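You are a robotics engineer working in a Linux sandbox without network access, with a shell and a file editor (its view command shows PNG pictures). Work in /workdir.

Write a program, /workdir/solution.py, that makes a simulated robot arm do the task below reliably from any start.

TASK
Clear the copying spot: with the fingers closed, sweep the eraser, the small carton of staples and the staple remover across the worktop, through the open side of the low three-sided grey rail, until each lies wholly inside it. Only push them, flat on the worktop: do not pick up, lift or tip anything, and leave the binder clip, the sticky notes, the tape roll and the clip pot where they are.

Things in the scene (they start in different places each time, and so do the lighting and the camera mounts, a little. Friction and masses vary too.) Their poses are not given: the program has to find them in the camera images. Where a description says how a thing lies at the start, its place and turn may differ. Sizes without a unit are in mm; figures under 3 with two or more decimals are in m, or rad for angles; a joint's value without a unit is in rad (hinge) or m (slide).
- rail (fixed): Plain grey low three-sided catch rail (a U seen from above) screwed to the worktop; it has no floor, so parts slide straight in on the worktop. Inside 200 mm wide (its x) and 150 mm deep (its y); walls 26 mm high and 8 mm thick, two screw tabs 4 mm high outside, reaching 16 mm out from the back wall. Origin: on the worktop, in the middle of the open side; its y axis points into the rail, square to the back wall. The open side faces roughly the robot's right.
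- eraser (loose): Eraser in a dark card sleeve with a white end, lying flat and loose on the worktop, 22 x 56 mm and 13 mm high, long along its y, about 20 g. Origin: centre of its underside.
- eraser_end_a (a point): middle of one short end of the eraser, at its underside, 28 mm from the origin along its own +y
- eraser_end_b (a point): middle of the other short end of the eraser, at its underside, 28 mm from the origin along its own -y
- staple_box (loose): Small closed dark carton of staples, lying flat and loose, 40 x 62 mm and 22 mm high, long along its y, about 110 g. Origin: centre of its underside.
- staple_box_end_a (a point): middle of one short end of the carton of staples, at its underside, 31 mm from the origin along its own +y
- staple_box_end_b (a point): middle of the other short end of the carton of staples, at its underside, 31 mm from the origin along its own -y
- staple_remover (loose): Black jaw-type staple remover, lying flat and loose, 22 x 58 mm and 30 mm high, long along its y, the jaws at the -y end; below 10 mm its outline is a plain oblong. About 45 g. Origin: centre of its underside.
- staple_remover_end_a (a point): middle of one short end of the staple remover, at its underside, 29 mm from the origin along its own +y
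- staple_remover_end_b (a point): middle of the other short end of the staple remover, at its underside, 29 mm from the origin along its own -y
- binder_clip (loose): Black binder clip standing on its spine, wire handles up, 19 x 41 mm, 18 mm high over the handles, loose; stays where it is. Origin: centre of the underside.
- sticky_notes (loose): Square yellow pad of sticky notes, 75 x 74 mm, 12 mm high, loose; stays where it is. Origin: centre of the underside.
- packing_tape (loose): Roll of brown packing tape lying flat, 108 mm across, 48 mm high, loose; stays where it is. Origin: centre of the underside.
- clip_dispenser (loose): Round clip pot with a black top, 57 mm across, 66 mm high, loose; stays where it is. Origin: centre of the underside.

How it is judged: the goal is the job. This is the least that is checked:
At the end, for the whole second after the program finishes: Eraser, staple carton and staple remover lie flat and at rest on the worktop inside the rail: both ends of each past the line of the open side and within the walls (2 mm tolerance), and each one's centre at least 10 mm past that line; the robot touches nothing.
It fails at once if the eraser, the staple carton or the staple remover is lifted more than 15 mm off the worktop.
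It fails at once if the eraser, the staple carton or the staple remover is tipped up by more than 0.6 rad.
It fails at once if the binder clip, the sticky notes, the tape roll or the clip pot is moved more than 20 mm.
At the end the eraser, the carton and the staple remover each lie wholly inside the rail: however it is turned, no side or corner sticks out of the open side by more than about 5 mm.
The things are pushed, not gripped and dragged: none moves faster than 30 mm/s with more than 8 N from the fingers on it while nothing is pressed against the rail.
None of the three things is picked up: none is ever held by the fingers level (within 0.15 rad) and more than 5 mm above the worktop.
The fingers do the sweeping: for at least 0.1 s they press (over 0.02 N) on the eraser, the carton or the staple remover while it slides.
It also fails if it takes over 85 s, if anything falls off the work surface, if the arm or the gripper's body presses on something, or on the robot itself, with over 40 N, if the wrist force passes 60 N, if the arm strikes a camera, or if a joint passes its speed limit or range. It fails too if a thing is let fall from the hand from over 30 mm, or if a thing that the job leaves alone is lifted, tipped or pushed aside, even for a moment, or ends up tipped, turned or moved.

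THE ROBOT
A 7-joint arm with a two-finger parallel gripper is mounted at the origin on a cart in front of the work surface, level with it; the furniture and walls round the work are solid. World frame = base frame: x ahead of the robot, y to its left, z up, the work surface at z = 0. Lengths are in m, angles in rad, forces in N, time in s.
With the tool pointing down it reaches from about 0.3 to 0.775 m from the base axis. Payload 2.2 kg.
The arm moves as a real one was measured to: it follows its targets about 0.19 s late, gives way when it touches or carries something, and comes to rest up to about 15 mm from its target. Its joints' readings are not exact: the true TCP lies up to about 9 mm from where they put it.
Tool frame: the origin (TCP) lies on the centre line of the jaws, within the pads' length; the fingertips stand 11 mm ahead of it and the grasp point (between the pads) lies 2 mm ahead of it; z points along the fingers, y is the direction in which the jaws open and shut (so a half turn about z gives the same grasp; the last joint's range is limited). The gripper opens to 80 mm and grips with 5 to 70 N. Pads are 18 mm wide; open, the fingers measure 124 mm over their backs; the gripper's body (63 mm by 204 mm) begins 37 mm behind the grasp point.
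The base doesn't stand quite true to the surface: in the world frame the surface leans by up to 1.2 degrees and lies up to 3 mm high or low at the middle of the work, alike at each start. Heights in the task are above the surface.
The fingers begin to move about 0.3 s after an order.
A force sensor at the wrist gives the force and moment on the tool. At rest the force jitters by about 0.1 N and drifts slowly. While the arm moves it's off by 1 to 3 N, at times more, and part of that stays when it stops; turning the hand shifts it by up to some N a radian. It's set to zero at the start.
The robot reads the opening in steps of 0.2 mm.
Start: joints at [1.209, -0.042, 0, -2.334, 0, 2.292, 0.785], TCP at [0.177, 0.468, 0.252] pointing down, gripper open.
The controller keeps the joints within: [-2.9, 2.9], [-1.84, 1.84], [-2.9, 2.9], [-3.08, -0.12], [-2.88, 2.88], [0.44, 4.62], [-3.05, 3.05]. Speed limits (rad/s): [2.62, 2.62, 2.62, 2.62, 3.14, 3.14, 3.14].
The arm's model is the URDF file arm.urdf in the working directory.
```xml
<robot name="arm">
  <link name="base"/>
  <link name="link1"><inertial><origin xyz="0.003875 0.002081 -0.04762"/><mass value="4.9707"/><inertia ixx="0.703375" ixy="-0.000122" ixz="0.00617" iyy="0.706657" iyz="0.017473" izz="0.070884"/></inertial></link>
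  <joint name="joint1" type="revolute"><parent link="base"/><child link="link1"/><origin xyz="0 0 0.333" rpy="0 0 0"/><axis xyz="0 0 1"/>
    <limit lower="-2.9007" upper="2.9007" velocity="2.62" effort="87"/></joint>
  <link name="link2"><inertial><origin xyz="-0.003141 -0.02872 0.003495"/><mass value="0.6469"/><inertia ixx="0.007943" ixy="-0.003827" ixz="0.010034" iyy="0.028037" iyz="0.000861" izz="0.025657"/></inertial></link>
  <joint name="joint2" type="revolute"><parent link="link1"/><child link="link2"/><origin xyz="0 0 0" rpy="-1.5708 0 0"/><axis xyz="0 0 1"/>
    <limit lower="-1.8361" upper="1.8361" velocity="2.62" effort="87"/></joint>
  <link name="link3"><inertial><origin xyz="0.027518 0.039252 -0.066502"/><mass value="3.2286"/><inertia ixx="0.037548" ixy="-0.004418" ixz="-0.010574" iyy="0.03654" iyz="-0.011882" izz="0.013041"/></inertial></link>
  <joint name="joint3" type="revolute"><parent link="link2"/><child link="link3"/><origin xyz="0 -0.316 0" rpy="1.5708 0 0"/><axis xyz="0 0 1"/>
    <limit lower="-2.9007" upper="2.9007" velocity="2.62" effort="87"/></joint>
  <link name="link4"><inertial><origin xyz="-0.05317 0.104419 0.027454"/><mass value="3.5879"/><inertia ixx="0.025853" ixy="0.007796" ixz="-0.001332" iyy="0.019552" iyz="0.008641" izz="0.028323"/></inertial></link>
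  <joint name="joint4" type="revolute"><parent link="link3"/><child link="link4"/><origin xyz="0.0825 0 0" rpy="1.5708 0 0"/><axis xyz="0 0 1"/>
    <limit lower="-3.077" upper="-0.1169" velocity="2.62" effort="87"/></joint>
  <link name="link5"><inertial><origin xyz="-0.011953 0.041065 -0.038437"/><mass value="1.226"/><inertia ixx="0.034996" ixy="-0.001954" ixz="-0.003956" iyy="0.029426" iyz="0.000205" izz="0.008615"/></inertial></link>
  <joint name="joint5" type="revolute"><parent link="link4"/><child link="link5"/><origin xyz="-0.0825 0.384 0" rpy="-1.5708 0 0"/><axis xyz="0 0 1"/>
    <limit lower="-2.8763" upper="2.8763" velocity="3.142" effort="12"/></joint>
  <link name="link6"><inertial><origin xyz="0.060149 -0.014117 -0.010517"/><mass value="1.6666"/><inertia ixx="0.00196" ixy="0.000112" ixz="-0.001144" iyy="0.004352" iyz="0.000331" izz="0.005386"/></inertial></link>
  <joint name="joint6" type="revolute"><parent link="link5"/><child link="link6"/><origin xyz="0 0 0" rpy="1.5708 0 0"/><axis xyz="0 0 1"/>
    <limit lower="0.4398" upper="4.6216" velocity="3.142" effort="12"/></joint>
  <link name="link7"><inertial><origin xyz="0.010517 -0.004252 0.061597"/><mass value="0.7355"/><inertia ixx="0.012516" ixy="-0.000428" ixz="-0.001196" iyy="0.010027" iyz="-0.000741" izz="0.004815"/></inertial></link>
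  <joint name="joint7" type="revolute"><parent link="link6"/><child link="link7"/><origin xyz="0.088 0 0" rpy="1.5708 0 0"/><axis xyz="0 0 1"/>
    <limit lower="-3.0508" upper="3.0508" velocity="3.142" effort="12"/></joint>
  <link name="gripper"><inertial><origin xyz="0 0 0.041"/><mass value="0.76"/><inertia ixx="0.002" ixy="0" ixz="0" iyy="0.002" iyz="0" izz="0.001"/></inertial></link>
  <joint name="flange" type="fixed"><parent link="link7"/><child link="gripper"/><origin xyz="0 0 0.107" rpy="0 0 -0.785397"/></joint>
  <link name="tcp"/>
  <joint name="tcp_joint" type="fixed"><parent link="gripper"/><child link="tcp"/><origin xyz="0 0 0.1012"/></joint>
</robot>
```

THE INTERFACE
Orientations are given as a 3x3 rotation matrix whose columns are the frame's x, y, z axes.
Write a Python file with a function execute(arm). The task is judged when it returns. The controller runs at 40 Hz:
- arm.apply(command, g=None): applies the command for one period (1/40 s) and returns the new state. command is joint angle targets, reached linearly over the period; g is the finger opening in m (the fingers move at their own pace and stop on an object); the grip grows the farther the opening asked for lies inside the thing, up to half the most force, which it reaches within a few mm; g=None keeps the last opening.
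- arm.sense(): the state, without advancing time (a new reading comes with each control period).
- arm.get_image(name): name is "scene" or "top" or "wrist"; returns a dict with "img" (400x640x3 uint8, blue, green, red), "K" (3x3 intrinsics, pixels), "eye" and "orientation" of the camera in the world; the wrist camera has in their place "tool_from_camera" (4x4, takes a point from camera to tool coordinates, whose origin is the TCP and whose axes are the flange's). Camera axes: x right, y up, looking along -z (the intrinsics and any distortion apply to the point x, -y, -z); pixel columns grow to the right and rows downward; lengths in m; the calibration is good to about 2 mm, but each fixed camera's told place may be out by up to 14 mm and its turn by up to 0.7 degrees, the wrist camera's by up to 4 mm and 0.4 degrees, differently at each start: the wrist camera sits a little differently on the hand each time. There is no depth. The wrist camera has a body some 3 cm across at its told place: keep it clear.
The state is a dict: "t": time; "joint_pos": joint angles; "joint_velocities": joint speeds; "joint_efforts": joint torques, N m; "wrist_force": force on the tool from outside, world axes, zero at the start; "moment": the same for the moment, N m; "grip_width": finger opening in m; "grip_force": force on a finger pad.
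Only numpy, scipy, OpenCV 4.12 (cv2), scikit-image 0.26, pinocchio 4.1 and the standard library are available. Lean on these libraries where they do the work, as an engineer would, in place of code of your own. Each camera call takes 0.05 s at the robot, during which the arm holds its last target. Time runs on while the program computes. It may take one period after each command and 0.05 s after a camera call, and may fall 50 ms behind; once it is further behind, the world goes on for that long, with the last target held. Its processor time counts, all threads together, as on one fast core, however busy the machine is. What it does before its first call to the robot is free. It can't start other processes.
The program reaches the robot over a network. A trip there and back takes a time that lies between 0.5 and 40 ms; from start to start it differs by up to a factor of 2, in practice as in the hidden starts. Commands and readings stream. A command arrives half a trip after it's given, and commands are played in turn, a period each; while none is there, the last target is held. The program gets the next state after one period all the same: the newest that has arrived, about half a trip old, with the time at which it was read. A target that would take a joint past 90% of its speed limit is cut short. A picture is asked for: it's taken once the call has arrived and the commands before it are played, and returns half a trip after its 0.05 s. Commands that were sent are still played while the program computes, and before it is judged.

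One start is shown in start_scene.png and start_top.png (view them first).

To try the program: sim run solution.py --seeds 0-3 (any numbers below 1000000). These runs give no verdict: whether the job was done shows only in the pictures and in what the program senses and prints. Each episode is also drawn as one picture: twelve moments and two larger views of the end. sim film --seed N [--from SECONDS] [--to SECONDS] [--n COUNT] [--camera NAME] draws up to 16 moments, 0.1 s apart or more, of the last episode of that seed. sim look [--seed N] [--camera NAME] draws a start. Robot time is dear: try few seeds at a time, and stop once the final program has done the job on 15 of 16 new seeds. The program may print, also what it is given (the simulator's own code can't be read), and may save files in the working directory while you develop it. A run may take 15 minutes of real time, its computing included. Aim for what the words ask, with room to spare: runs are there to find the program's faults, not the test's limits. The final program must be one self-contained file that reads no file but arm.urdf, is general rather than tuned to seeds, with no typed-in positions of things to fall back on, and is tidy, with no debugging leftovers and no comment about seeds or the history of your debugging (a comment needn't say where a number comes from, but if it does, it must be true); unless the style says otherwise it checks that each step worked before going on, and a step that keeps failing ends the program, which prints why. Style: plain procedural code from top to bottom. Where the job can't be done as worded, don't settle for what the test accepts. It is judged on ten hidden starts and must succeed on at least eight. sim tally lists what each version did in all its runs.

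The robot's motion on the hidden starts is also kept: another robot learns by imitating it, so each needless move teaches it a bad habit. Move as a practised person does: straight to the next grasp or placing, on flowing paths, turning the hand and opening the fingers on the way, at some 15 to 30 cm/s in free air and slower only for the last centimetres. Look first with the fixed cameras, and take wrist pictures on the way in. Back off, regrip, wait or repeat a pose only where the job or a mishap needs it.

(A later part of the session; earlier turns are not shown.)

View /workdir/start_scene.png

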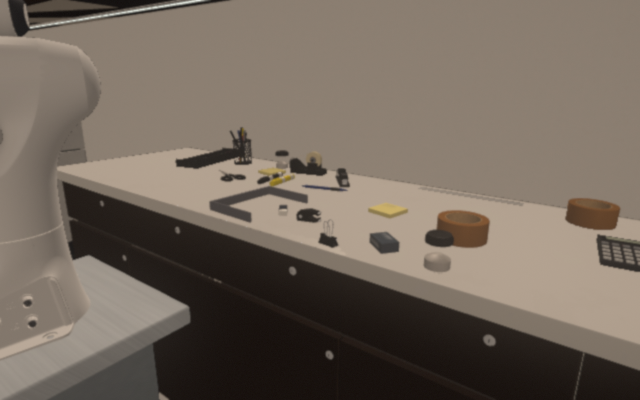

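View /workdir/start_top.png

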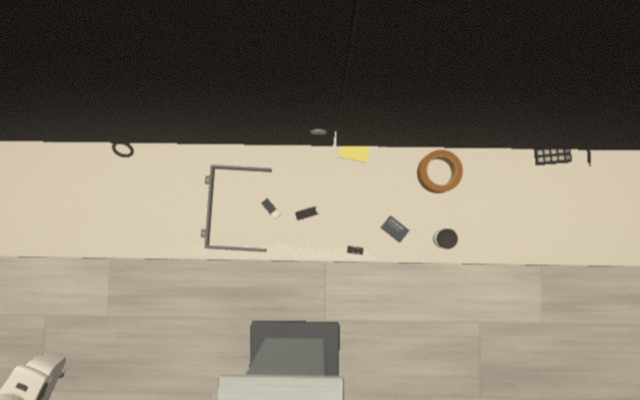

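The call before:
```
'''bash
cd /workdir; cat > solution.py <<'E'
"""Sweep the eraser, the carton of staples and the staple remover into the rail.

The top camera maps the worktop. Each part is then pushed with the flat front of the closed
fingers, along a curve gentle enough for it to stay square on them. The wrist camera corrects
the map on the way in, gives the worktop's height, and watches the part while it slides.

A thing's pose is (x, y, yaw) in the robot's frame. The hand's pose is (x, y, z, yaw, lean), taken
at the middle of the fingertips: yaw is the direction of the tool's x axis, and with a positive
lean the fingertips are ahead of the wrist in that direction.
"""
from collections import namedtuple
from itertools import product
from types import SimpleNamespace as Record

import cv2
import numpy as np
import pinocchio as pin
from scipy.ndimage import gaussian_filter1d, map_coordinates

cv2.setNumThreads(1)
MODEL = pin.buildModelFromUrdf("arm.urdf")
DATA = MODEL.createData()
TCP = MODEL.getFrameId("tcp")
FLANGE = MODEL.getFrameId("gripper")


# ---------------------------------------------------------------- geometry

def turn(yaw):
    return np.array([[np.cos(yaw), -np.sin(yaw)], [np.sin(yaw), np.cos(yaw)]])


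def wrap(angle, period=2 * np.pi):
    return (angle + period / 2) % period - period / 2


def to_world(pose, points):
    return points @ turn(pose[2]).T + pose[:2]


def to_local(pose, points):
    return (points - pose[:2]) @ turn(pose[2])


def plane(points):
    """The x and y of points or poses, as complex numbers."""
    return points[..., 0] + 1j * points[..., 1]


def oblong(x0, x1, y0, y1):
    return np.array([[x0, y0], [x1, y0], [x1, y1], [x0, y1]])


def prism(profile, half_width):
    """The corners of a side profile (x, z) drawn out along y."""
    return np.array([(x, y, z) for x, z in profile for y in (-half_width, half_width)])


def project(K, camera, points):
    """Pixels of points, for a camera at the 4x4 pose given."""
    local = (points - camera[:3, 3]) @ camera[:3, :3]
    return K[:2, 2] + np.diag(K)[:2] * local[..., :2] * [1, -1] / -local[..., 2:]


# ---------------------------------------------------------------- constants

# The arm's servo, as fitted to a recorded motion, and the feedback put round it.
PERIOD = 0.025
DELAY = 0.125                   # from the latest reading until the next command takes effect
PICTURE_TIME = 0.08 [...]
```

View /workdir/m3.png

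```text
0.12141991600000068 []
0 ['e:0.36', 'c:0.54', 'rN1.6:1.20', 'rS:0.64'] 2.03
2 ['r:0.20', 'e:0.28', 'cN1.6:0.90', 'cS:0.52'] 0.23
3 ['c:0.21', 'r:0.21', 'eN1.6:0.75', 'e:0.23'] 0.49
20 ['e:0.18', 'r:0.27', 'cSN-1.6:1.27', 'c:0.63'] 0.92
23 ['c:0.31', 'r:0.41', 'eN1.6:0.94', 'e:0.40'] 0.5
24 ['c:0.23', 'e:0.30', 'rN1.6:1.07', 'rS:0.62'] 1.07
26 ['c:0.44', 'r:0.44', 'eN1.6:1.03', 'e:0.59'] 0.15
27 ['e:0.32', 'c:0.52', 'rN1.6:0.82', 'r:0.35'] 0.39
31 ['c:0.19', 'r:0.40', 'eSN0.4:1.59', 'e:0.68'] 0.16
40 ['c:0.42', 'e:0.34', 'rSN0.0:1.04', 'r:0.50'] 0.63
45 ['e:0.43', 'r:0.50', 'FAIL remover'] 0.16
46 ['e:0.28', 'c:0.44', 'rN0.0:0.90', 'r:0.50'] 0.3
55 ['r:0.26', 'c:0.53', 'eSN-1.6:1.11', 'e:0.57'] 0.51
56 ['e:0.30', 'r:0.30', 'cSN-1.6:1.38', 'c:0.49'] 1.43
60 ['r:0.33', 'c:0.21', 'eN1.6:0.85', 'e:0.39'] 0.31
63 ['e:0.23', 'c:0.44', 'rN1.6:1.01', 'r:0.58'] 0.57
66 ['e:0.35', 'r:0.38', 'cN1.6:1.54', 'cSN1.6:1.48', 'cS:0.89'] 0.34
77 ['c:0.33', 'r:0.34', 'FAIL remover'] 0.08
79 ['c:0.41', 'e:0.41', 'rSN-1.6:0.96', 'r:0.43'] 0.22
94 ['e:0.25', 'c:0.28', 'rN1.6:1.08', 'r:0.63'] 0.34
[0.09295159 0.49445677 2.02859125]
seed 31: ran (27.33 s, 0.56 s of it while the program computed)
  peaks (forces smoothed over 0.04 s; joint_speed as a share of its limit): {'wrist_N': 1.97, 'joint_speed': 0.42}
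  printed:
    The eraser, the carton and the staple remover lie inside the rail.
    log 0 [('carton', 3, '', 0.0, 0.19, 3.1), ('remover', 3, '', 0.0, 0.41, 8.1), ('eraser', 3, 'NS', 0.4, 1.5, 15.4), ('eraser', 3, '', 0.0, 0.68, 18.4)] depth [0.026, 0.078, 0.063]
seed 31 drawn, picture: /workdir/pics/film_9_31.png
1 run
seed 4: ran (22.5 s, 0.32 s of it while the program computed)
  peaks (forces smoothed over 0.04 s; joint_speed as a share of its limit): {'wrist_N': 1.9, 'joint_speed': 0.49}
  printed:
    The eraser, the carton and the staple remover lie inside the rail.
    log 1 [('remover', 3, '', 0.0, 0.27, 3.5), ('eraser', 3, '', 0.0, 0.37, 9.2), ('carton', 3, '', 0.0, 0.71, 15.5)] depth [0.06, 0.02, 0.071]
seed 4 drawn, picture: /workdir/pics/film_10_4.png
1 run
seed 16: ran (25.35 s, 0.52 s of it while the program computed)
  peaks (forces smoothed over 0.04 s; joint_speed as a share of its limit): {'wrist_N': 2.03, 'joint_speed': 0.39}
  printed:
    The eraser, the carton and the staple remover lie inside the rail.
    log 2 [('remover', 1, '', 0.0, 0.3, 3.8), ('eraser', 1, '', 0.0, 0.48, 9.8), ('carton', 1, 'S', 0.0, 0.78, 17.6)] depth [0.056, 0.02, 0.072]
seed 16 drawn, picture: /workdir/pics/film_11_16.png
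1 run
0 moved mm pot/tape/clip/notes 0.0(1.00) 0.0(1.00) 0.1(1.00) ?? | tip 4.9..7.7 slip mm,deg [3.2 6.6] match>0.79 unseen 0 F 3.0 err 1.2 rail True []
1 moved mm pot/tape/clip/notes 0.0(1.00) 0.0(1.00) 0.0(1.00) 0.1(1.00) | tip 4.9..7.2 slip mm,deg [1.  1.1] match>0.80 unseen 0 F 2.5 err 1.9 rail True []
2 moved mm pot/tape/clip/notes 0.0(1.00) 0.0(1.00) 0.0(1.00) ?? | tip 4.5..8.4 slip mm,deg [1.4 1.9] match>0.79 unseen 0 F 2.5 err 2.7 rail True []
```

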